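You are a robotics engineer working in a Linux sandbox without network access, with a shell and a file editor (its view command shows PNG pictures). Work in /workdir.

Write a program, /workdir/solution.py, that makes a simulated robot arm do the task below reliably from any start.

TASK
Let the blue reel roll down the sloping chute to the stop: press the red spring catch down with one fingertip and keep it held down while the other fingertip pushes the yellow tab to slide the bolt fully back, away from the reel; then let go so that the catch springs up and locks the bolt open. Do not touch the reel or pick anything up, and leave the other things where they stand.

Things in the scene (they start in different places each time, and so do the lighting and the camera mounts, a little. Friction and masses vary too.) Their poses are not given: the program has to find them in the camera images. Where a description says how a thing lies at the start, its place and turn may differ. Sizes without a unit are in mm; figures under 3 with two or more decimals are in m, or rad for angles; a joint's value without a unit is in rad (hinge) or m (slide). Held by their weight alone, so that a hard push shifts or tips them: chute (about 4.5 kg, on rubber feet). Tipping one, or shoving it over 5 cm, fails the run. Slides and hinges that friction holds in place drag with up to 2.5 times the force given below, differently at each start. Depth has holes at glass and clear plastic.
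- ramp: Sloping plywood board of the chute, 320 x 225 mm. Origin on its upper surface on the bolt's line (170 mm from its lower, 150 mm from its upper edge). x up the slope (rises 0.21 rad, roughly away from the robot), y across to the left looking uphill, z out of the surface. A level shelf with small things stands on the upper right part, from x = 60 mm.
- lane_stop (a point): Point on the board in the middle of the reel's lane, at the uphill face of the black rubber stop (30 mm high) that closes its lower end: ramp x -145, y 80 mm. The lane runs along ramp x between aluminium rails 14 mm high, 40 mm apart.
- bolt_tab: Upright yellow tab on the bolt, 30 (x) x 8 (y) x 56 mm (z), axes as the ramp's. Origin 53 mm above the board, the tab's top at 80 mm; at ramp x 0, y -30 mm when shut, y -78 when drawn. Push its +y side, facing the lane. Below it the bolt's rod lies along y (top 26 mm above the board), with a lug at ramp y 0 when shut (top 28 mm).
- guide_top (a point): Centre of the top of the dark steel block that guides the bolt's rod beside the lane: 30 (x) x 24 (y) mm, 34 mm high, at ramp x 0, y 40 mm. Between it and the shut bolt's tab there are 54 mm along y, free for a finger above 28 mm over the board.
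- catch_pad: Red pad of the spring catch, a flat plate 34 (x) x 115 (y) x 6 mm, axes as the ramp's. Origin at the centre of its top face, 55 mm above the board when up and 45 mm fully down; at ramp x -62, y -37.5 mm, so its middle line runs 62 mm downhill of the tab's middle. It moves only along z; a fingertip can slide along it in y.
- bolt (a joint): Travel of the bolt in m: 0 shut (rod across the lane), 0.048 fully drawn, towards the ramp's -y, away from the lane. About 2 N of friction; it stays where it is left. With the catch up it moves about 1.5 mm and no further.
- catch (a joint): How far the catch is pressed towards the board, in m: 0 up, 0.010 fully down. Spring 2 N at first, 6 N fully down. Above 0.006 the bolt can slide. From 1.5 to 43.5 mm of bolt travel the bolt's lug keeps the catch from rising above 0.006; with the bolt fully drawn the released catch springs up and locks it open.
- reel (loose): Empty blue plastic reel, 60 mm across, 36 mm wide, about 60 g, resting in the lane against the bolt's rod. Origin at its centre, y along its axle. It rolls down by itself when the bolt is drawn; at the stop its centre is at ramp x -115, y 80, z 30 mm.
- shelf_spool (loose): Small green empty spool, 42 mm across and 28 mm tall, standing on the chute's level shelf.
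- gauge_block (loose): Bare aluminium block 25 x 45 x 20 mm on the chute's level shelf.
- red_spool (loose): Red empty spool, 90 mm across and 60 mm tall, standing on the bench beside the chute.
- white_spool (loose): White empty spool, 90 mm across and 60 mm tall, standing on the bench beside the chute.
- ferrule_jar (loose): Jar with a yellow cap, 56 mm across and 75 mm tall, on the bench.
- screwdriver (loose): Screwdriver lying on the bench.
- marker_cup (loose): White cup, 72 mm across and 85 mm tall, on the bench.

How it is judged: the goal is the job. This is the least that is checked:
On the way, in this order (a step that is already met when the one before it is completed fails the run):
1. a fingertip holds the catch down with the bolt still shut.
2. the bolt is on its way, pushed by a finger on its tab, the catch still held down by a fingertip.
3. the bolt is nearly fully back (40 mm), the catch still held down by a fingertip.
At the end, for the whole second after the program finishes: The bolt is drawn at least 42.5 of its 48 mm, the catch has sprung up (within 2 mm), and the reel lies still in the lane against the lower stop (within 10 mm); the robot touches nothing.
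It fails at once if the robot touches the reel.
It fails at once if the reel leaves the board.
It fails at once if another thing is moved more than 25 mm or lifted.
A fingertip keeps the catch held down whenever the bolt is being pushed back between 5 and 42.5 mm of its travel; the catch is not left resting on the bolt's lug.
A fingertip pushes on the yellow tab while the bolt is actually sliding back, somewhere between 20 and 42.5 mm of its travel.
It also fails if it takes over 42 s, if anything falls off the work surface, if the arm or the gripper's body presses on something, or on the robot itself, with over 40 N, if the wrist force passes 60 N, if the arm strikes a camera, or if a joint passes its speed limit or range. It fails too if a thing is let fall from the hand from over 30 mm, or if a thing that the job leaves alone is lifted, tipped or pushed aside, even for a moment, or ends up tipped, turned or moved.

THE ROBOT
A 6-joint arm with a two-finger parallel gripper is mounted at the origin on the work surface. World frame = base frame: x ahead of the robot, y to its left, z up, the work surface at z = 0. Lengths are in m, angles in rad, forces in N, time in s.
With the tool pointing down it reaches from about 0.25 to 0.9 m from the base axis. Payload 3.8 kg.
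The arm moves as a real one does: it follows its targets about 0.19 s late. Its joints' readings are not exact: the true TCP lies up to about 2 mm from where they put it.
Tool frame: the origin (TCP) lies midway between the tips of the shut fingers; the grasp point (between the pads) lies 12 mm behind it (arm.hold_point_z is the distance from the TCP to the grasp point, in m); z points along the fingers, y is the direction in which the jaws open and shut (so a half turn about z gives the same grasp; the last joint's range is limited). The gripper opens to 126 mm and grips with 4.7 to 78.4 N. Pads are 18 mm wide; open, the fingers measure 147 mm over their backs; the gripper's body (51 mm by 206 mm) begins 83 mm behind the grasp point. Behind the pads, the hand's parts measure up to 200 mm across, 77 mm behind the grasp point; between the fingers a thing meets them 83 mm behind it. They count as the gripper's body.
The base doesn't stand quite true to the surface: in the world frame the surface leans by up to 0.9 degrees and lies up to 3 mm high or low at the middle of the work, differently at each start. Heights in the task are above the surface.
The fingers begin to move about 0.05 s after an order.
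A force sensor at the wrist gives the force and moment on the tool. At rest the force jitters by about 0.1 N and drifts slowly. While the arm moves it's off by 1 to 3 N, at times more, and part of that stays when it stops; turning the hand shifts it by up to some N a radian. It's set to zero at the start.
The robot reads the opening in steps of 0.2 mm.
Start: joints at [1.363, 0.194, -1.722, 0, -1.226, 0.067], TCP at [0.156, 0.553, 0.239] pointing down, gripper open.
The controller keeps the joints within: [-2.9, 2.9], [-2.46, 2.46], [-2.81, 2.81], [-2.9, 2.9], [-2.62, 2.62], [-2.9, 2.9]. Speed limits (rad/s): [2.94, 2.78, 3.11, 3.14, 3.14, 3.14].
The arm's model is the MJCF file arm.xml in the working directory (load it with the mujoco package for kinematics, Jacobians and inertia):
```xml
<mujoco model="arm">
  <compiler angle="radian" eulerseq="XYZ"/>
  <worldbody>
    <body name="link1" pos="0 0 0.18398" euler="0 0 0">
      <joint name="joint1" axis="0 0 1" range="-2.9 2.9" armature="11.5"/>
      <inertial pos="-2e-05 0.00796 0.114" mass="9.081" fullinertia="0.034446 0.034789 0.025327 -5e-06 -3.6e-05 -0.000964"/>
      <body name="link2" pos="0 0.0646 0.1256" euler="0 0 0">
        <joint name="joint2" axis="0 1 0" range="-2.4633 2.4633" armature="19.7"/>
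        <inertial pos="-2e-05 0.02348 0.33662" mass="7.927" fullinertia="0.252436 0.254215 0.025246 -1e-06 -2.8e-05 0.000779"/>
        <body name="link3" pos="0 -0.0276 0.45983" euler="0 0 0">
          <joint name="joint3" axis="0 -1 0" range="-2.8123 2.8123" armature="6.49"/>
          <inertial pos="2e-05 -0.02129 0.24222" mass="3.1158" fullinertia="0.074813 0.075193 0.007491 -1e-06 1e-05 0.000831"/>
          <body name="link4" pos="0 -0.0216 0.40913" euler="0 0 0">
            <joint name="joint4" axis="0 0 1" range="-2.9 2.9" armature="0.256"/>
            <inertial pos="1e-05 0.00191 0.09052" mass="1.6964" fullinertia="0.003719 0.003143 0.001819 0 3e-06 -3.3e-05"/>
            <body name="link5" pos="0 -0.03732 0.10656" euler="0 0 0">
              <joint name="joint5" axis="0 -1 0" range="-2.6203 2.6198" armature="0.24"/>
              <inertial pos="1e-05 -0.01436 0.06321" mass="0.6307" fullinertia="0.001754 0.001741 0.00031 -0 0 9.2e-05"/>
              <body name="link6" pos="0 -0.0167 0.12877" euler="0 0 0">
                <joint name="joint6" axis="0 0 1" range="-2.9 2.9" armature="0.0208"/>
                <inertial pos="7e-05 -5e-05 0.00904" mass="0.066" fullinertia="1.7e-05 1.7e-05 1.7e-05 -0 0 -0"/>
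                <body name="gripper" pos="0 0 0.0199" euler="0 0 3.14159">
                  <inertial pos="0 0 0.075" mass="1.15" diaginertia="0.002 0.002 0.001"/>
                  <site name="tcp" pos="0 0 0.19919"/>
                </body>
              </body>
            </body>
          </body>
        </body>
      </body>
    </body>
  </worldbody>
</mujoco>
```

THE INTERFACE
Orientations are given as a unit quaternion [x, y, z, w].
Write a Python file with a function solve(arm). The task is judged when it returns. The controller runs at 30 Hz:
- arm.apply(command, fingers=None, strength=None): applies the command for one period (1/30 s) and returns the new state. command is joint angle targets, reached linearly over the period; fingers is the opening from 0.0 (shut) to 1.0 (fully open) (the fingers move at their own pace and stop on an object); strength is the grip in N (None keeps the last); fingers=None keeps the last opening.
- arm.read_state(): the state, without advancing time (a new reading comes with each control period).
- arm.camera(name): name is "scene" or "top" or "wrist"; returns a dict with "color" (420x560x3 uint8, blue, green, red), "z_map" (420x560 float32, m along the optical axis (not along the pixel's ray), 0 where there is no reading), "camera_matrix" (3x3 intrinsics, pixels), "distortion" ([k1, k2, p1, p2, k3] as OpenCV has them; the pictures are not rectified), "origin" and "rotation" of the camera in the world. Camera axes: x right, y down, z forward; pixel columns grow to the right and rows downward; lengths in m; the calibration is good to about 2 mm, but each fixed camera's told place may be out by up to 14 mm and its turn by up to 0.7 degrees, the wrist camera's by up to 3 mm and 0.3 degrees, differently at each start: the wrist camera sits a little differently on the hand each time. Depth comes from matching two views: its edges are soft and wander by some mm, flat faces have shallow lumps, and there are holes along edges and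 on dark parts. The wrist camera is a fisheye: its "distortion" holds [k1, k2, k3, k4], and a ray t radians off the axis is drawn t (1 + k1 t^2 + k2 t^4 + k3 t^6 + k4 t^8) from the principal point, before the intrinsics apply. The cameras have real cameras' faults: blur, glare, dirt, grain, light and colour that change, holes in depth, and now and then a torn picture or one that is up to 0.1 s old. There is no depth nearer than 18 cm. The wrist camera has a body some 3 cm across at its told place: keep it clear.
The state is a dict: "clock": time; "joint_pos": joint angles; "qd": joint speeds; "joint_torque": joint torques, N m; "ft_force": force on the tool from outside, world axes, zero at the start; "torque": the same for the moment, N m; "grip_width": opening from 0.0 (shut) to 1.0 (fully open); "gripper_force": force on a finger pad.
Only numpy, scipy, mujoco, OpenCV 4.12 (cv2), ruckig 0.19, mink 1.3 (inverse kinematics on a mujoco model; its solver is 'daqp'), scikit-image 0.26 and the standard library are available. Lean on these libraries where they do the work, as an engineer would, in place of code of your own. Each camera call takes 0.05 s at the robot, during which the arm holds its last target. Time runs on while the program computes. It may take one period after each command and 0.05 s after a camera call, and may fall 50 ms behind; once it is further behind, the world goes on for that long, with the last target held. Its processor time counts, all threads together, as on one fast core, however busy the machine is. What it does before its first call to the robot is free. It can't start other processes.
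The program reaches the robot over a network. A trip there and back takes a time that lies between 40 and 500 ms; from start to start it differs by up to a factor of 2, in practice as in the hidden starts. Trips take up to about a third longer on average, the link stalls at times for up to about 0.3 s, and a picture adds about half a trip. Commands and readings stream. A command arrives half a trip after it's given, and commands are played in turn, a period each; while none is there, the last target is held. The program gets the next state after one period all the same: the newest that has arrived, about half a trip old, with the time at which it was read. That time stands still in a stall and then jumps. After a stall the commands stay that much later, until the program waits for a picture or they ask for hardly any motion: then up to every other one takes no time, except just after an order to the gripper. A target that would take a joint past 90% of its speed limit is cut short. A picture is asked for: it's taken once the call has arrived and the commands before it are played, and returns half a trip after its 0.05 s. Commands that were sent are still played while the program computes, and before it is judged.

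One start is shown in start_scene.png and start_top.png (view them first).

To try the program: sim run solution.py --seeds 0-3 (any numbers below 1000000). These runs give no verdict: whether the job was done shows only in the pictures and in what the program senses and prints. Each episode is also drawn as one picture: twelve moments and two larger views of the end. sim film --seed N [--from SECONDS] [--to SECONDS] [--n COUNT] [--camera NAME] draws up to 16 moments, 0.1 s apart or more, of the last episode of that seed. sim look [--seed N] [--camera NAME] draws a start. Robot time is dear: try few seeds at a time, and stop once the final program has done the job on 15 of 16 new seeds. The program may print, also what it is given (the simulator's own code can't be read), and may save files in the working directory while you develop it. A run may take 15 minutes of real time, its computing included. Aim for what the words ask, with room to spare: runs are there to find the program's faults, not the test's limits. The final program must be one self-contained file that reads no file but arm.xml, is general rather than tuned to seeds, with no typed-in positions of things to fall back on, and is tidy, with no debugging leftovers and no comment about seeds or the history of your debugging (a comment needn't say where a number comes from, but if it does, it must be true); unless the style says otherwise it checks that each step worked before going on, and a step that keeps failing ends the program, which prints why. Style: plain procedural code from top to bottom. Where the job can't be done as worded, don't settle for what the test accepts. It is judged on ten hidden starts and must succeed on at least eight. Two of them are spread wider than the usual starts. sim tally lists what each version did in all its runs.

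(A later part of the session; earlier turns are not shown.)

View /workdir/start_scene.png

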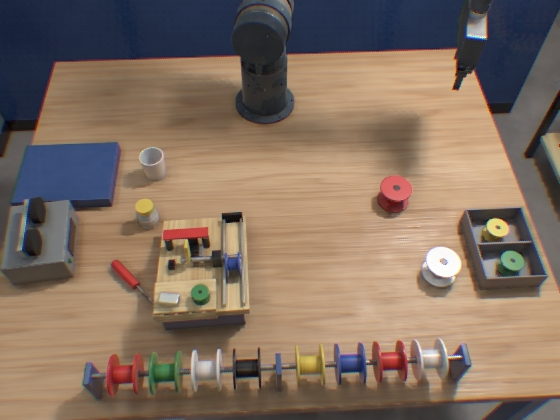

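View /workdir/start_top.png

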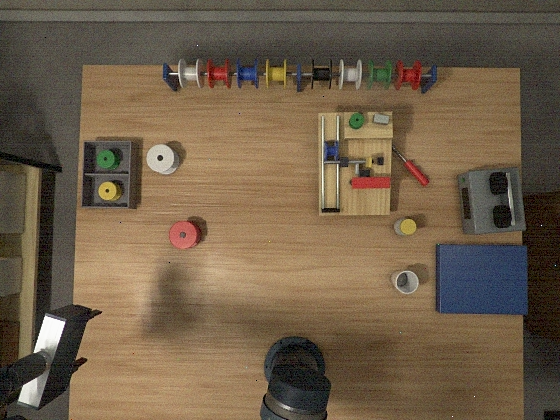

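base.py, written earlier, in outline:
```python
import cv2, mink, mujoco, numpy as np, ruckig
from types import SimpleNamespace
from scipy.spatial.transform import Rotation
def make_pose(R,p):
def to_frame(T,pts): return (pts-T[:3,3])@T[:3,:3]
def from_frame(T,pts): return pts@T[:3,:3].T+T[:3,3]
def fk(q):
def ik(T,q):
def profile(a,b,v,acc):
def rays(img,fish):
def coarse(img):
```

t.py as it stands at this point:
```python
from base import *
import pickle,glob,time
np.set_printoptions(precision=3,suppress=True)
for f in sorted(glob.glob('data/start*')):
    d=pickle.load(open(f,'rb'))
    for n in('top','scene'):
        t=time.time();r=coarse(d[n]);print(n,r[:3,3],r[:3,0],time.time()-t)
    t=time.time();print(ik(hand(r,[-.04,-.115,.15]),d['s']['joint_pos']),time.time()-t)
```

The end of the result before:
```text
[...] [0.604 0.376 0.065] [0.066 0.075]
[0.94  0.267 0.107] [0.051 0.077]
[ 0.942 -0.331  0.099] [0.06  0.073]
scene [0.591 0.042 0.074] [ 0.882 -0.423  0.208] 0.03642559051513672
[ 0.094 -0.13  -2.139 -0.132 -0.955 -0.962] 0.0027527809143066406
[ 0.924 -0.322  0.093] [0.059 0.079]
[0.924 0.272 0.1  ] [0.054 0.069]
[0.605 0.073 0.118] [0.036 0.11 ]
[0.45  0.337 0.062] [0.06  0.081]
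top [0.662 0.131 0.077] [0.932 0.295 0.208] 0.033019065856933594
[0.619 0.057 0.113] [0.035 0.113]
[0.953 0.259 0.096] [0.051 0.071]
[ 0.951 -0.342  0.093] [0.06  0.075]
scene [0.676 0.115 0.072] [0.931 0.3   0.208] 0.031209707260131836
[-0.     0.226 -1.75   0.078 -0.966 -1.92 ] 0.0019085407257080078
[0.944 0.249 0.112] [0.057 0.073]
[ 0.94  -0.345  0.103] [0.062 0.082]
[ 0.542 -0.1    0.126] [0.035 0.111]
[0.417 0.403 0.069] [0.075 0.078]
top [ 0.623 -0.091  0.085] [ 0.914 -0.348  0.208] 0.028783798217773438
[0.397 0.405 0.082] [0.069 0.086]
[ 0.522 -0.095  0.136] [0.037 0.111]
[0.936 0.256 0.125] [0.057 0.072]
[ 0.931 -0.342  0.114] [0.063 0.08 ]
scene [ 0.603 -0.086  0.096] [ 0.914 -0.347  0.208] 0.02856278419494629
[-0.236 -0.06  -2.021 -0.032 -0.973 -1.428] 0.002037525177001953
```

```bash
cd /workdir; cat > dump2.py <<'E'
import pickle,time
exec(open('base.py').read())
def solve(arm):
    s=arm.read_state(); d={'top':arm.camera('top'),'scene':arm.camera('scene')}
    r=coarse(d['top']); d['r']=r; log=[]
    q=s['joint_pos']
    def ap(q,f=None):
        s=arm.apply(q,fingers=f); log.append((q.copy(),s))
    q1=ik(hand(r,[-.05,-.115,.22]),q)
    for q in profile(q,q1,1.3,2.5): ap(q,52/126)
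    def line(a,b,v):
        nonlocal q
        for p in profile(a,b,v,.4):
            q=ik(hand(r,p),q); ap(q)
        for i in range(25): ap(q)
    pts=[[-.05,-.115,.22],[-.05,-.115,.14],[-.031,-.003,.14],[-.031,-.003,.11],[-.031,-.065,.11],[-.031,-.065,.12]]
    d['w']=[]
    for a,b,v in zip(pts,pts[1:],[.15,.15,.01,.02,.004]):
        line(a,b,v); d['w'].append((arm.camera('wrist'),log[-1][1]))
    d['log']=log
    pickle.dump(d,open('data/view_%d.pkl'%(time.time()*1000),'wb'))
E
cat base.py > d2.py; grep -v '^exec' dump2.py >> d2.py; sim run d2.py --seeds 3-5 | grep -v '^    \['
cat > a2.py <<'E'
from base import *
import pickle,glob
rows=[]
for f in sorted(glob.glob('data/view*')):
    d=pickle.load(open(f,'rb'))
    w=[x[0] for x in d['w']]
    rows.append(np.hstack([w[0]['color'],cv2.applyColorMap(np.clip((w[0]['z_map']-.2)/.2*255,0,255).astype('u1'),cv2.COLORMAP_TURBO),w[2]['color'],w[3]['color']]))
cv2.imwrite('m.png',np.vstack(rows))
E
python3 a2.py; python3 -c "import matplotlib"
```

View /workdir/m.png

```text
seed 3: ran (20.34 s)
  peaks (forces smoothed over 0.04 s; joint_speed as a share of its limit): {'wrist_N': 1.42, 'joint_speed': 0.41}
  printed:
seed 4: ran (20.27 s)
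  peaks (forces smoothed over 0.04 s; joint_speed as a share of its limit): {'wrist_N': 2.28, 'joint_speed': 0.44}
  printed:
seed 5: ran (20.09 s)
  peaks (forces smoothed over 0.04 s; joint_speed as a share of its limit): {'wrist_N': 1.72, 'joint_speed': 0.41}
  printed:
seed 3 drawn, picture: /workdir/pics/film_6_3.png
seed 4 drawn, picture: /workdir/pics/film_6_4.png
seed 5 drawn, picture: /workdir/pics/film_6_5.png
3 run
Traceback (most recent call last):
  File "<string>", line 1, in <module>
    import matplotlib
ModuleNotFoundError: No module named 'matplotlib'
```

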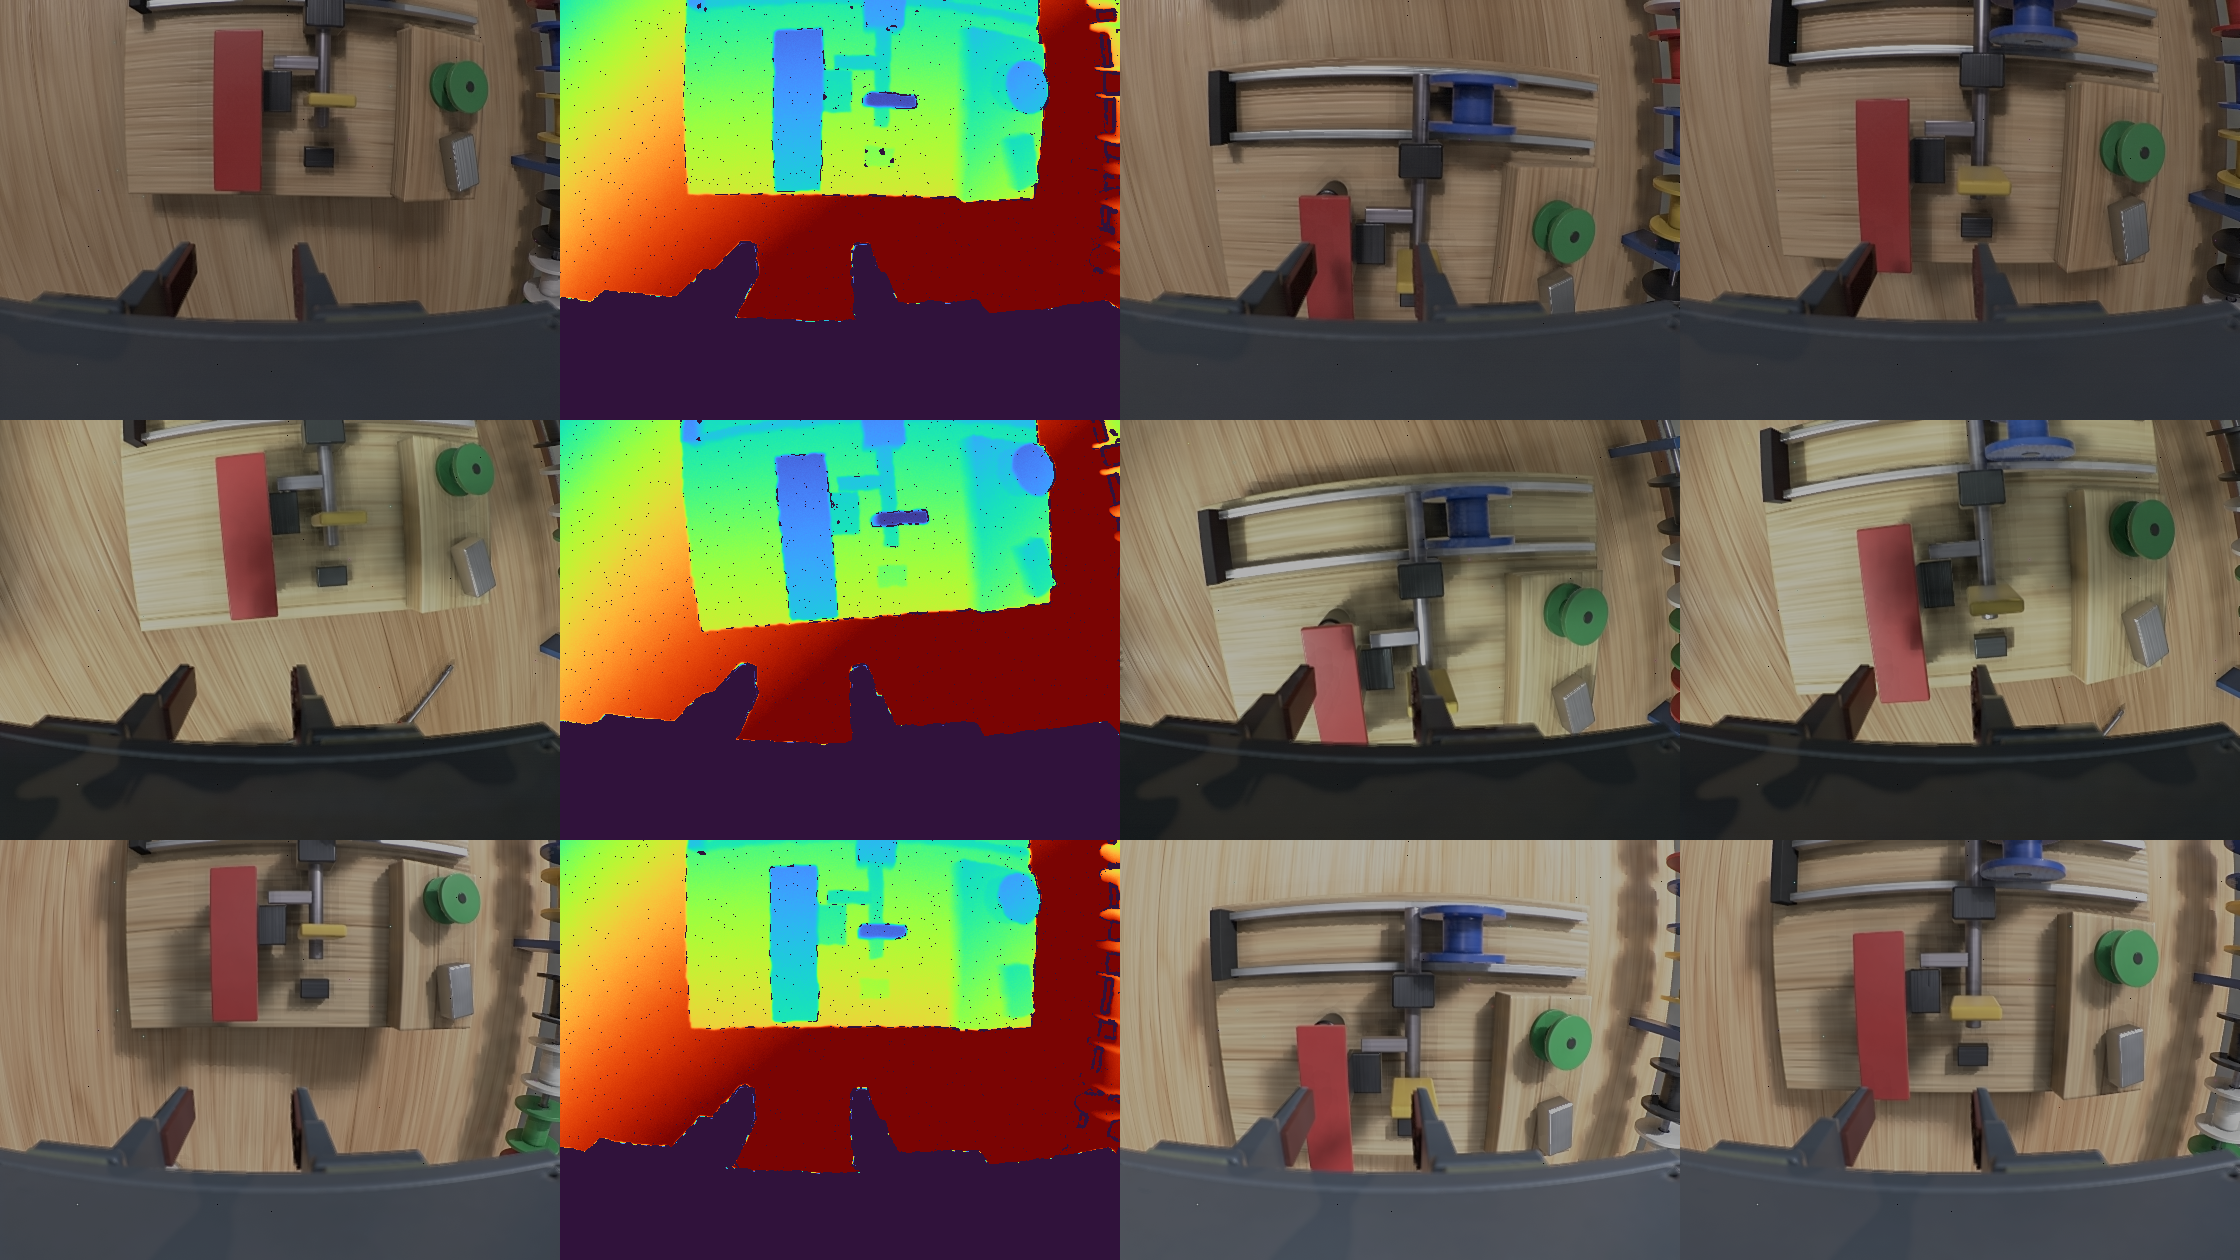

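```bash
cd /workdir; cat > plot.py <<'E'
import cv2,numpy as np
def panel(t,Y,title,w=900,h=220,lim=None):
    im=np.full((h,w,3),255,'u1');Y=np.asarray(Y).reshape(len(t),-1)
    lo,hi=lim or (Y.min(),Y.max())
    fx=lambda t_:(45+(t_-t[0])/(t[-1]-t[0])*(w-50)); fy=lambda y:(h-15-(y-lo)/(hi-lo+1e-9)*(h-30))
    st=10**np.floor(np.log10((hi-lo)/2.5)); st*= 5 if (hi-lo)/st>16 else 2 if (hi-lo)/st>9 else 1
    for y in np.arange(np.ceil(lo/st)*st,hi+1e-9,st):
        cv2.line(im,(45,int(fy(y))),(w,int(fy(y))),(220,)*3);cv2.putText(im,'%g'%round(y,3),(2,int(fy(y))+4),0,.4,(0,0,0))
    for x in range(int(t[0])+1,int(t[-1])+1):
        cv2.line(im,(int(fx(x)),0),(int(fx(x)),h-12),(220,)*3);cv2.putText(im,str(x),(int(fx(x))-5,h-2),0,.4,(0,0,0))
    for k in range(Y.shape[1]):
        cv2.polylines(im,[np.c_[fx(t),fy(Y[:,k])].astype('i4')],False,[(0,0,255),(0,160,0),(255,0,0)][k%3],1,cv2.LINE_AA)
    cv2.putText(im,title,(60,12),0,.5,(0,0,0));return im
E
cat > a3.py <<'E'
from base import *
from plot import *
import pickle,glob
np.set_printoptions(precision=2,suppress=True)
rows=[]
for f in sorted(glob.glob('data/view*')):
    d=pickle.load(open(f,'rb'));r=d['r'];L=d['log']
    t=np.array([s['clock'] for q,s in L]);C=np.array([to_frame(r,fk(q)[:3,3]) for q,s in L]);M=np.array([to_frame(r,fk(s['joint_pos'])[:3,3]) for q,s in L]);F=np.array([s['ft_force']@r[:3,:3] for q,s in L])
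    rows.append(np.hstack([panel(t,(M-C)*1e3,'err',lim=(-6,6),h=350),panel(t,F,'F',h=350)]))
cv2.imwrite('m.png',np.vstack(rows))
E
python3 a3.py
```

View /workdir/m.png

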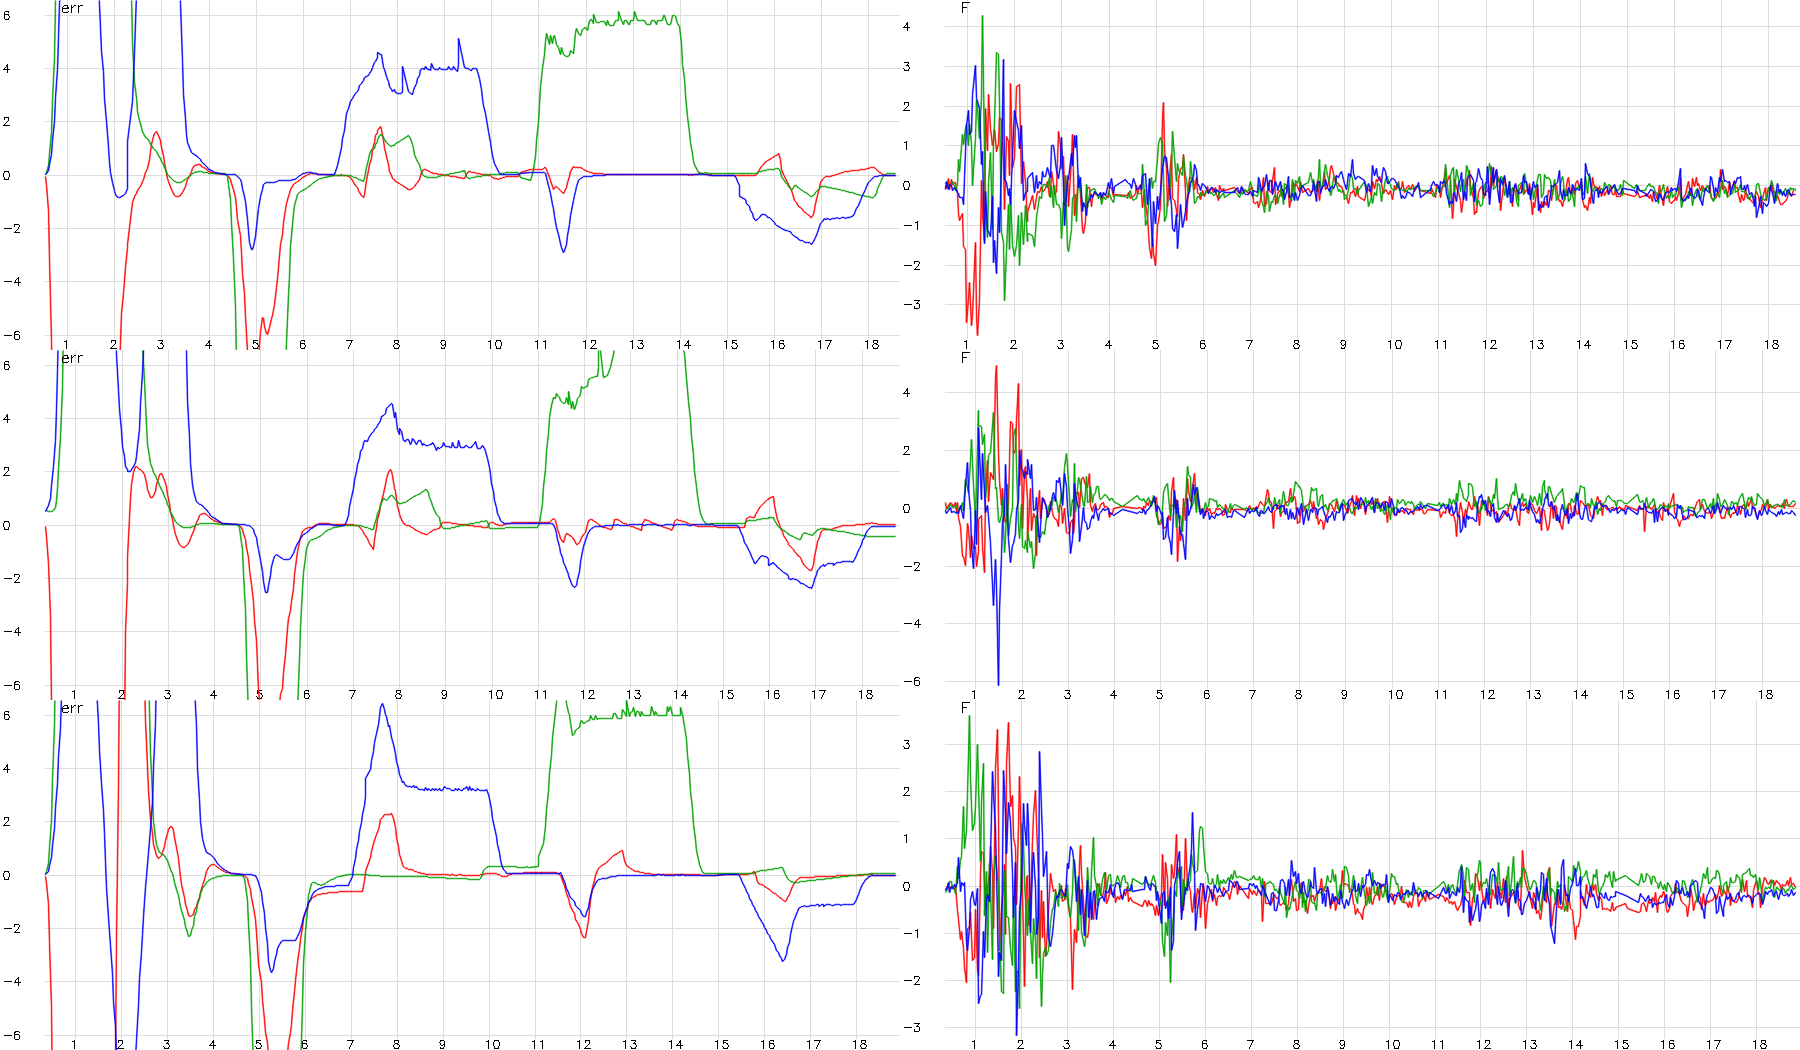

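```bash
cd /workdir; cat > solution.py <<'E'
"""Release the reel: one fingertip holds the catch down while the other draws the bolt.

The hand stands square to the board with its jaws opening along the slope, so that one
fingertip is over the catch's pad and the other is in line with the bolt's tab. The cameras
give the chute's pose; the bottom of the catch and the end of the bolt are found by touch.
Positions are in metres in the ramp's frame unless they are named otherwise.
"""
from types import SimpleNamespace

import cv2
import mink
import mujoco
import numpy as np
import ruckig
from scipy.spatial.transform import Rotation

PERIOD = 1 / 30
X, Y, Z = np.eye(3)

# The chute.
SLOPE = 0.21
PAD_CENTRE = np.array([-0.062, -0.0375, 0.055])
PAD_SIZE = np.array([0.034, 0.115])
CATCH_TRAVEL = 0.010
TAB_SHUT_Y, TAB_THICKNESS, TAB_TOP = -0.030, 0.008, 0.080
BOLT_TRAVEL, BOLT_LOCKS_AT = 0.048, 0.0435
LANE_Y, LANE_WIDTH, REEL_AT_STOP_X = 0.080, 0.040, -0.115

# The hand. Tool x, the wrist camera's side, points towards the lane.
HAND_AXES = np.column_stack([Y, X, -Z])
FULL_OPENING, OPENING, FINGER_WIDTH = 0.126, 0.054, 0.018
HAND_X = PAD_CENTRE[0] / 2
CLEAR_Z = 0.140
BOLT_VIEW = np.array([HAND_X, -0.090, CLEAR_Z])
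LANE_VIEW = np.array([HAND_X, -0.020, CLEAR_Z])

# Motion and touch.
FAST, SLIDE, CREEP = 0.15, 0.015, 0.004  # m/s
TAB_GAP = 0.014  # between finger and tab on the way down
SEARCH = 0.007  # a stop is sought this far either side of where it is expected
HOLD_LIFT = 0.001  # the catch is held this far off its bottom stop
BOTTOM_FORCE, HOLD_FORCE, STOP_FORCE, JAM_FORCE = 9.0, 2.5, 5.0, 22.0  # N
TRIES = 3

ARM = mink.Configuration(mujoco.MjModel.from_xml_path("arm.xml"))
TCP_TASK = mink.FrameTask("tcp", "site", position_cost=1.0, orientation_cost=0.3)


class StepFailed(Exception):
    """A step did not work; the message says why."""


# ---------------------------------------------------------------- geometry

def make_pose(axes, origin):
    pose = np.eye(4)
    pose[:3, :3], pose[:3, 3] = axes, origin
    return pose


def to_frame(pose, points):
    return (points - pose[:3, 3]) @ pose[:3, :3]


def tcp_in_world(joints):
    ARM.update(joints)
    return ARM.get_transform_frame_to_world("tcp", "site").translation()


def joints_for(ramp, point, guess):
    """Joint angles that put the TCP at a point of the ramp, the hand square to the board."""
    ARM.update(guess)
    TCP_TASK.set_target(mink.SE3.from_matrix(ramp @ make_pose(HAND_AXES, point)))
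    for _ in range(60):
        if np.linalg.norm(TCP_TASK.compute_error(ARM)) < 1e-5:
            return ARM.q.copy()
        step = mink.solve_ik(ARM, [TCP_TASK], 1.0, "daqp", damping=1e-6)
        ARM.integrate_inplace(step, 0.4 / max(0.4, np.abs(step).max()))
    raise StepFailed("the chute is out of reach")


def straight_path(start, end, speed, acceleration):
    """Jerk-limited samples from start to end, one for each control period."""
    count = len(start)
    request = ruckig.InputParameter(count)
    request.current_position, request.target_position = list(start), list(end)
    request.max_velocity = [speed] * count
    request.max_acceleration = [acceleration] * count
    request.max_jerk = [6 * acceleration] * count
    request.synchronization = ruckig.Synchronization.Phase
    path = ruckig.Trajectory(count)
    ruckig.Ruckig(count).calculate(request, path)
    times = np.append(np.arange(PERIOD, path.duration, PERIOD), path.duration)
    return [np.array(path.at_time(time)[0]) for time in times]


# ---------------------------------------------------------------- vision

def take_picture(arm, name):
    """A picture with each pixel's ray and point in the world (NaN without depth) and colour."""
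    shot = arm.camera(name)
    rows, columns = shot["z_map"].shape
    pixels = np.dstack(np.meshgrid(np.arange(columns), np.arange(rows))).astype(float)
    undistort = cv2.fisheye.undistortPoints if name == "wrist" else cv2.undistortPoints
    flat = undistort(pixels.reshape(-1, 1, 2), shot["camera_matrix"], shot["distortion"])
    rays = np.dstack([flat.reshape(rows, columns, 2), np.ones((rows, columns))])
    rays = rays @ Rotation.from_quat(shot["rotation"]).as_matrix().T
    depth = np.where(shot["z_map"] > 0, shot["z_map"], np.nan)
    blue, green, red = cv2.split(cv2.GaussianBlur(shot["color"].astype(np.float32), (3, 3), 0))
    brightness = red + green + blue + 15
    return SimpleNamespace(
        origin=shot["origin"], rays=rays, points=shot["origin"] + rays * depth[..., None],
        red=((red - 2 * green + blue) / brightness > 0.15) & (red > 1.2 * blue),
        blue=(blue - np.maximum(red, green)) / brightness > 0.10)


def fit_plane(points, normal, tolerances):
    """The dominant plane among points, given roughly its normal: (point on it, normal)."""
    if len(points) < 300:
        raise StepFailed("too little depth to fit a surface")
    heights = points @ normal
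    counts, edges = np.histogram(heights, np.arange(heights.min(), heights.max() + 0.02, 0.008))
    centre = normal * (edges[counts.argmax()] + 0.004)
    for tolerance in tolerances:
        inliers = points[np.abs((points - centre) @ normal) < tolerance]
        centre = inliers.mean(axis=0)
        flattest = np.linalg.eigh(np.cov(inliers.T))[1][:, 0]
        normal = flattest * np.sign(flattest @ normal)
    return centre, normal


def find_pad(mask, points, tolerance):
    """Centre and short axis of the patch in the mask that has the size of the catch's pad."""
    count, labels, stats, _ = cv2.connectedComponentsWithStats(mask.astype(np.uint8))
    patches = []
    for label in range(1, count):
        if stats[label, cv2.CC_STAT_AREA] < 100:
            continue
        patch = points[labels == label]
        spreads, axes = np.linalg.eigh(np.cov(patch[:, :2].T))
        misfit = np.abs(np.sqrt(12 * spreads) - PAD_SIZE).max()
        patches.append((misfit, patch, axes[:, 0] * np.sign(axes[0, 0])))
    if not patches or min(patch[0] for patch in patches) > tolerance:
        raise StepFailed("no red patch has the size of the catch's pad")
    _, patch, short_axis = min(patches, key=lambda patch: patch[0])
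    return patch, np.arctan2(short_axis[1], short_axis[0])


def locate_roughly(picture):
    """The ramp's pose from a fixed camera, going by the pad that stands high over the bench."""
    points = picture.points
    near = (np.hypot(points[..., 0], points[..., 1]) < 1.0) & (np.abs(points[..., 2]) < 0.06)
    bench, up = fit_plane(points[near][::10], Z, (0.02, 0.01, 0.006))
    raised = (points - bench) @ up > 0.09
    patch, yaw = find_pad(picture.red & raised, points, 0.015)
    axes = Rotation.from_euler("ZY", [yaw, -SLOPE]).as_matrix()
    return make_pose(axes, patch.mean(axis=0) - axes @ PAD_CENTRE)


def level_on_board(picture, ramp):
    """The ramp's pose, tilted and raised onto the board as this wrist picture shows it."""
    points = to_frame(ramp, picture.points)
    x, y, z = points.transpose(2, 0, 1)
    board = (x > -0.16) & (x < 0.045) & (y > -0.095) & (y < 0.05) & (np.abs(z) < 0.04)
    centre, normal = fit_plane(points[board][::3], Z, (0.012, 0.006, 0.003, 0.002, 0.002))
    tilt = Rotation.align_vectors([normal], [Z])[0].as_matrix()
    return ramp @ make_pose(tilt, normal * (centre @ normal))


def locate_closely(picture, ramp):
    """The ramp's pose from the wrist camera: the board's plane and the pad's outline."""
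    ramp = level_on_board(picture, ramp)
    eye, rays = to_frame(ramp, picture.origin), picture.rays @ ramp[:3, :3]
    at_pad_height = eye + rays * (PAD_CENTRE[2] - eye[2]) / rays[..., 2:]
    near_pad = np.abs(to_frame(ramp, picture.points)[..., 2] - PAD_CENTRE[2]) < 0.010
    near_pad = cv2.dilate(near_pad.astype(np.uint8), np.ones((7, 7), np.uint8)) > 0
    patch, yaw = find_pad(picture.red & near_pad, at_pad_height, 0.006)
    axes = Rotation.from_euler("z", yaw).as_matrix()
    low, high = np.percentile(patch @ axes, [1, 99], axis=0)
    ramp = ramp @ make_pose(axes, axes @ ((low + high) / 2 - PAD_CENTRE))
    if abs(np.arcsin(ramp[2, 0]) - SLOPE) > 0.05 or abs(ramp[2, 1]) > 0.05:
        raise StepFailed("the board's slope looks wrong")
    return ramp


def read_latch(picture, ramp):
    """Travel of the bolt and of the catch, as a wrist picture shows them."""
    points = to_frame(level_on_board(picture, ramp), picture.points)
    x, y, z = points.transpose(2, 0, 1)
    tab = (np.abs(x) < 0.012) & (y > -0.1) & (y < -0.01) & (np.abs(z - TAB_TOP) < 0.007)
    pad = picture.red & (np.abs(points[..., :2] - PAD_CENTRE[:2]) < 0.4 * PAD_SIZE).all(axis=2)
    if tab.sum() < 40 or pad.sum() < 400:
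        raise StepFailed("the tab and the pad are not both in sight")
    return TAB_SHUT_Y - np.median(y[tab]), PAD_CENTRE[2] - np.median(z[pad])


def survey(picture, ramp):
    """The ramp's pose and the bolt's travel, from one wrist picture."""
    ramp = locate_closely(picture, ramp)
    return ramp, read_latch(picture, ramp)[0]


def check_locked_open(picture, ramp):
    bolt, catch = read_latch(picture, ramp)
    print(f"bolt drawn {1000 * bolt:.1f} mm, catch down {1000 * catch:.1f} mm")
    if bolt < BOLT_LOCKS_AT or catch > 0.003:
        raise StepFailed("the bolt is not locked open")


def check_reel_at_stop(picture, ramp):
    x, y, z = to_frame(ramp, picture.points).transpose(2, 0, 1)
    reel = picture.blue & (np.abs(y - LANE_Y) < LANE_WIDTH) & (z > 0.015) & (np.abs(x) < 0.17)
    if reel.sum() < 200:
        raise StepFailed("the reel is not in sight in the lane")
    short = np.percentile(x[reel], [2, 98]).mean() - REEL_AT_STOP_X
    print(f"reel {1000 * short:.1f} mm from the stop")
    if abs(short) > 0.010:
        raise StepFailed("the reel has not reached the stop")


def look(robot, cameras, interpret, *arguments):
    """Interpret a picture; after a failure, take another one, from each camera in turn."""
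    for name in cameras * TRIES:
        try:
            return interpret(take_picture(robot.arm, name), *arguments)
        except StepFailed as failure:
            reason = f"{name} camera: {failure}"
            wait(robot, 0.2)
    raise StepFailed(reason)


# ---------------------------------------------------------------- motion and touch

def send(robot, joints):
    """Command one period, and keep the readings in the ramp's frame."""
    robot.joints = joints
    state = robot.arm.apply(joints, fingers=OPENING / FULL_OPENING)
    robot.positions.append(to_frame(robot.ramp, tcp_in_world(state["joint_pos"])))
    robot.forces.append(state["ft_force"] @ robot.ramp[:3, :3] - robot.force_zero)
    robot.state = state


def target(robot):
    return to_frame(robot.ramp, tcp_in_world(robot.joints))


def force(robot, samples=3):
    return np.mean(robot.forces[-samples:], axis=0)


def wait(robot, seconds):
    for _ in range(round(seconds / PERIOD)):
        send(robot, robot.joints)


def settle(robot, tolerance=0.001):
    """Wait until the hand has stayed at its target for a moment."""
    for _ in range(round(3.0 / PERIOD)):
        send(robot, robot.joints)
        if np.abs(np.array(robot.positions[-6:]) - target(robot)).max() < tolerance:
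            return
    raise StepFailed("the hand does not reach its target")


def move(robot, end, speed, until=None):
    """Move in a straight line. Returns True if `until` ended the move before its end."""
    for point in straight_path(target(robot), end, speed, 0.4):
        send(robot, joints_for(robot.ramp, point, robot.joints))
        if until is not None and until():
            return True
    return False


def creep_to_stop(robot, direction, distance, stop_force):
    """Creep until the force against the motion passes stop_force. Returns where it did."""
    def stopped():
        return -force(robot, 2) @ direction > stop_force

    if not move(robot, target(robot) + distance * direction, CREEP, stopped):
        raise StepFailed("no stop was felt where one was expected")
    return robot.positions[-2]


# ---------------------------------------------------------------- the steps

def press_catch(robot, finger_y):
    """Come down beside the tab, feel for the bottom of the catch and hold it just off that."""
    move(robot, [HAND_X, finger_y, CLEAR_Z], FAST)
    move(robot, [HAND_X, finger_y, TAB_TOP + 0.015], FAST)
    settle(robot, 0.002)
    wait(robot, 0.2)
    robot.force_zero = robot.force_zero + force(robot, 6)
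    bottom_z = PAD_CENTRE[2] - CATCH_TRAVEL
    for height, speed in (PAD_CENTRE[2] + 0.008, 0.04), (bottom_z + SEARCH, SLIDE):
        if move(robot, [HAND_X, finger_y, height], speed, lambda: force(robot)[2] > BOTTOM_FORCE):
            raise StepFailed("a finger met something above the catch")
    bottom = creep_to_stop(robot, -Z, 2 * SEARCH + 0.003, BOTTOM_FORCE)
    move(robot, [HAND_X, finger_y, bottom[2] + HOLD_LIFT], SLIDE)
    wait(robot, 0.6)
    print(f"catch bottom felt at {1000 * bottom[2]:.1f} mm, held with {force(robot, 6)[2]:.1f} N")
    if abs(bottom[2] - bottom_z) > SEARCH or force(robot, 6)[2] < HOLD_FORCE:
        raise StepFailed("the catch is not held down")


def draw_bolt(robot):
    """Slide along the pad, pushing the tab, until the bolt's end stop is felt."""
    end_y = TAB_SHUT_Y - BOLT_TRAVEL + (TAB_THICKNESS + FINGER_WIDTH) / 2
    x, _, z = target(robot)

    def in_trouble():
        return force(robot)[1] > JAM_FORCE or force(robot, 10)[2] < 1.0

    if move(robot, [x, end_y + SEARCH, z], SLIDE, in_trouble):
        raise StepFailed("the bolt jammed or the finger lost the catch")
    drag = np.median(robot.forces[-20:], axis=0)[1]
    end = creep_to_stop(robot, -Y, 2 * SEARCH + 0.003, drag + STOP_FORCE)
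    print(f"bolt dragged with {drag:.1f} N, stop felt {1000 * (end_y - end[1]):.1f} mm past the expected place")


def let_go(robot):
    """Come off the tab, let the catch rise gently and lift the hand clear."""
    x, _, z = target(robot)
    y = robot.positions[-1][1] + 0.004
    move(robot, [x, y, z], 2 * SLIDE)
    move(robot, [x, y, z + CATCH_TRAVEL + 0.005], 2 * SLIDE)
    move(robot, [x, y, CLEAR_Z], FAST)


def release_reel(robot):
    robot.ramp = look(robot, ["top", "scene"], locate_roughly)
    over_chute = joints_for(robot.ramp, BOLT_VIEW + 0.07 * Z, robot.joints)
    for joints in straight_path(robot.joints, over_chute, 1.3, 2.5):
        send(robot, joints)
    move(robot, BOLT_VIEW, FAST)
    settle(robot)

    robot.ramp, bolt = look(robot, ["wrist"], survey, robot.ramp)
    print(f"bolt seen at {1000 * bolt:.1f} mm")
    finger_y = TAB_SHUT_Y + (TAB_THICKNESS + FINGER_WIDTH) / 2 + TAB_GAP

    try:
        press_catch(robot, finger_y)
        draw_bolt(robot)
    finally:
        let_go(robot)

    move(robot, BOLT_VIEW, FAST)
    settle(robot)
    look(robot, ["wrist"], check_locked_open, robot.ramp)
    move(robot, LANE_VIEW, FAST)
    settle(robot)
    look(robot, ["wrist"], check_reel_at_stop, robot.ramp)


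def solve(arm):
    robot = SimpleNamespace(arm=arm, joints=arm.read_state()["joint_pos"], ramp=np.eye(4),
                            positions=[], forces=[], force_zero=np.zeros(3))
    try:
        release_reel(robot)
        print("done: the bolt is locked open and the reel is at the stop")
    except StepFailed as failure:
        print(f"stopped: {failure}")
E
cat > t.py <<'E'
from solution import *
import pickle,glob,time
np.set_printoptions(precision=4,suppress=True)
def pic(s,n): return take_picture(SimpleNamespace(camera=lambda _:s),n)
def sh(r): return r[:3,3],Rotation.from_matrix(r[:3,:3]).as_euler('ZYX')
for f in sorted(glob.glob('data/start*')+glob.glob('data/view*')):
    d=pickle.load(open(f,'rb'));print(f)
    for n in('top','scene'):
        try: t=time.process_time();r=locate_roughly(pic(d[n],n));print(n,*sh(r),time.process_time()-t)
        except StepFailed as e: print(n,e)
    for w,_ in d.get('w',[]):
        try:
            t=time.process_time();p=pic(w,'wrist');r2=locate_closely(p,r);print('  w',*sh(r2),np.array(read_latch(p,r2))*1e3,time.process_time()-t)
        except StepFailed as e: print('  w',e)
E
python3 t.py
```

```text
data/start_1799217113167.pkl
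top [0.5998 0.0385 0.0922] [-0.2963 -0.21    0.    ] 0.05497556200000009
scene no red patch has the size of the catch's pad
data/start_1799217113270.pkl
top [0.6621 0.1308 0.0774] [ 0.3015 -0.21    0.    ] 0.03617890499999987
scene [0.676  0.1149 0.0722] [ 0.3153 -0.21    0.    ] 0.03379842600000016
data/start_1799217113749.pkl
top [ 0.6226 -0.092   0.0862] [-0.3688 -0.21   -0.    ] 0.03568164499999993
scene [ 0.6031 -0.0861  0.0958] [-0.3624 -0.21    0.    ] 0.03445721300000004
data/view_1799217210500.pkl
top [0.6019 0.1305 0.0746] [-0.1577 -0.21    0.    ] 0.04216713700000008
scene [0.599  0.1225 0.086 ] [-0.1595 -0.21    0.    ] 0.03344698299999993
  w [0.6035 0.1323 0.0846] [-0.158  -0.2092  0.0143] [-0.1179  0.3099] 0.06425755300000002
  w no red patch has the size of the catch's pad
  w no red patch has the size of the catch's pad
  w no red patch has the size of the catch's pad
  w [0.6033 0.1342 0.0844] [-0.1466 -0.2092  0.0123] [0.0031 0.2983] 0.05325873999999997
data/view_1799217210662.pkl
top [ 0.5893 -0.0794  0.0686] [-0.3597 -0.21    0.    ] 0.034546565999999945
scene [ 0.585  -0.0777  0.0949] [-0.2963 -0.21    0.    ] 0.035001346000000044
  w [ 0.5948 -0.0782  0.0847] [-0.2979 -0.2026 -0.0053] [0.1734 0.2401] 0.050953099
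  w no red patch has the size of the catch's pad
  w no red patch has the size of the catch's pad
  w [ 0.5952 -0.0777  0.0847] [-0.293  -0.2027 -0.0066] [-0.6449  0.2392] 0.04906146800000011
  w [ 0.5952 -0.0776  0.0847] [-0.2925 -0.2023 -0.0067] [-0.2875  0.2039] 0.053524980000000166
data/view_1799217210703.pkl
top [ 0.5826 -0.0193  0.0861] [ 0.0438 -0.21    0.    ] 0.034223253000000176
scene [ 0.5841 -0.0125  0.0696] [ 0.0205 -0.21    0.    ] 0.036055563999999984
  w [ 0.5819 -0.0108  0.0837] [ 0.05   -0.2245  0.0036] [0.2229 0.1421] 0.051144013000000266
  w [ 0.5816 -0.0097  0.0838] [ 0.0446 -0.2244  0.0039] [-2.262   0.1766] 0.04921277799999979
  w [ 0.5816 -0.0084  0.0838] [ 0.0537 -0.2244  0.0025] [-1.3009  0.1668] 0.04823092799999973
  w [ 0.5817 -0.0097  0.0837] [ 0.0583 -0.224   0.0016] [-0.18    0.2014] 0.04918728800000016
  w [ 0.582  -0.0102  0.0838] [ 0.0512 -0.224   0.0033] [-0.6109  0.1968] 0.04628204800000013
```

```bash
cd /workdir; cat > tail.py <<'E'

_solve=solve; _rr=release_reel; _keep={}
def release_reel(robot):
    _keep['robot']=robot; _rr(robot)
def solve(arm):
    import pickle,time
    log=[];shots=[]
    def ap(q,**k):
        s=arm.apply(q,**k);log.append((np.array(q),s));return s
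    def cam(n):
        s=arm.camera(n);shots.append((n,s));return s
    try: _solve(SimpleNamespace(apply=ap,camera=cam,read_state=arm.read_state))
    finally:
        r=_keep['robot'];name='data/run_%d_%03d.pkl'%(time.time(),abs(r.ramp[1,3])*1e3);print(name)
        pickle.dump(dict(log=log,shots=shots,r=r.ramp,fz=r.force_zero),open(name,'wb'))
E
cat > a4.py <<'E'
from base import *
from plot import *
import pickle,glob,sys
rows=[]
for f in sorted(glob.glob('data/run*'))[-int(sys.argv[1]):]:
    d=pickle.load(open(f,'rb'));r=d['r'];L=d['log']
    t=np.array([s['clock'] for q,s in L]);C=np.array([to_frame(r,fk(q)[:3,3]) for q,s in L]);M=np.array([to_frame(r,fk(s['joint_pos'])[:3,3]) for q,s in L]);F=np.array([s['ft_force']@r[:3,:3] for q,s in L])-d['fz']
    k=np.where(M[:,2]<.065)[0];k=slice(k[0],k[-1]);h=260 if int(sys.argv[1])>3 else 350
    rows.append(np.hstack([panel(t[k],np.c_[C[k,2],M[k,2]]*1e3,'z '+f,lim=(40,56),h=h,w=700),panel(t[k],F[k],'F',h=h,w=700),panel(t[k],np.c_[C[k,1],M[k,1],M[k,0]]*1e3,'y',h=h,w=500)]))
cv2.imwrite('m.png',np.vstack(rows))
E
cat solution.py tail.py > dev.py; sim run dev.py --seeds 3-5; python3 a4.py 3
```

View /workdir/m.png

```text
seed 3: ran (16.25 s)
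  peaks (forces smoothed over 0.04 s; joint_speed as a share of its limit): {'wrist_N': 43.14, 'joint_speed': 0.41}
  printed:
    bolt seen at -0.9 mm
    catch bottom felt at 45.3 mm, held with 22.5 N
    stopped: the bolt jammed or the finger lost the catch
    data/run_1799217384_010.pkl
seed 4: ran (14.82 s)
  peaks (forces smoothed over 0.04 s; joint_speed as a share of its limit): {'wrist_N': 35.73, 'joint_speed': 0.44}
  printed:
    bolt seen at -0.1 mm
    catch bottom felt at 48.6 mm, held with 21.1 N
    stopped: the bolt jammed or the finger lost the catch
    data/run_1799217383_077.pkl
seed 5: ran (15.12 s)
  peaks (forces smoothed over 0.04 s; joint_speed as a share of its limit): {'wrist_N': 42.92, 'joint_speed': 0.41}
  printed:
    bolt seen at -1.1 mm
    catch bottom felt at 47.1 mm, held with 24.4 N
    stopped: the bolt jammed or the finger lost the catch
    data/run_1799217383_132.pkl
seed 3 drawn, picture: /workdir/pics/film_9_3.png
seed 4 drawn, picture: /workdir/pics/film_9_4.png
seed 5 drawn, picture: /workdir/pics/film_9_5.png
3 run
```

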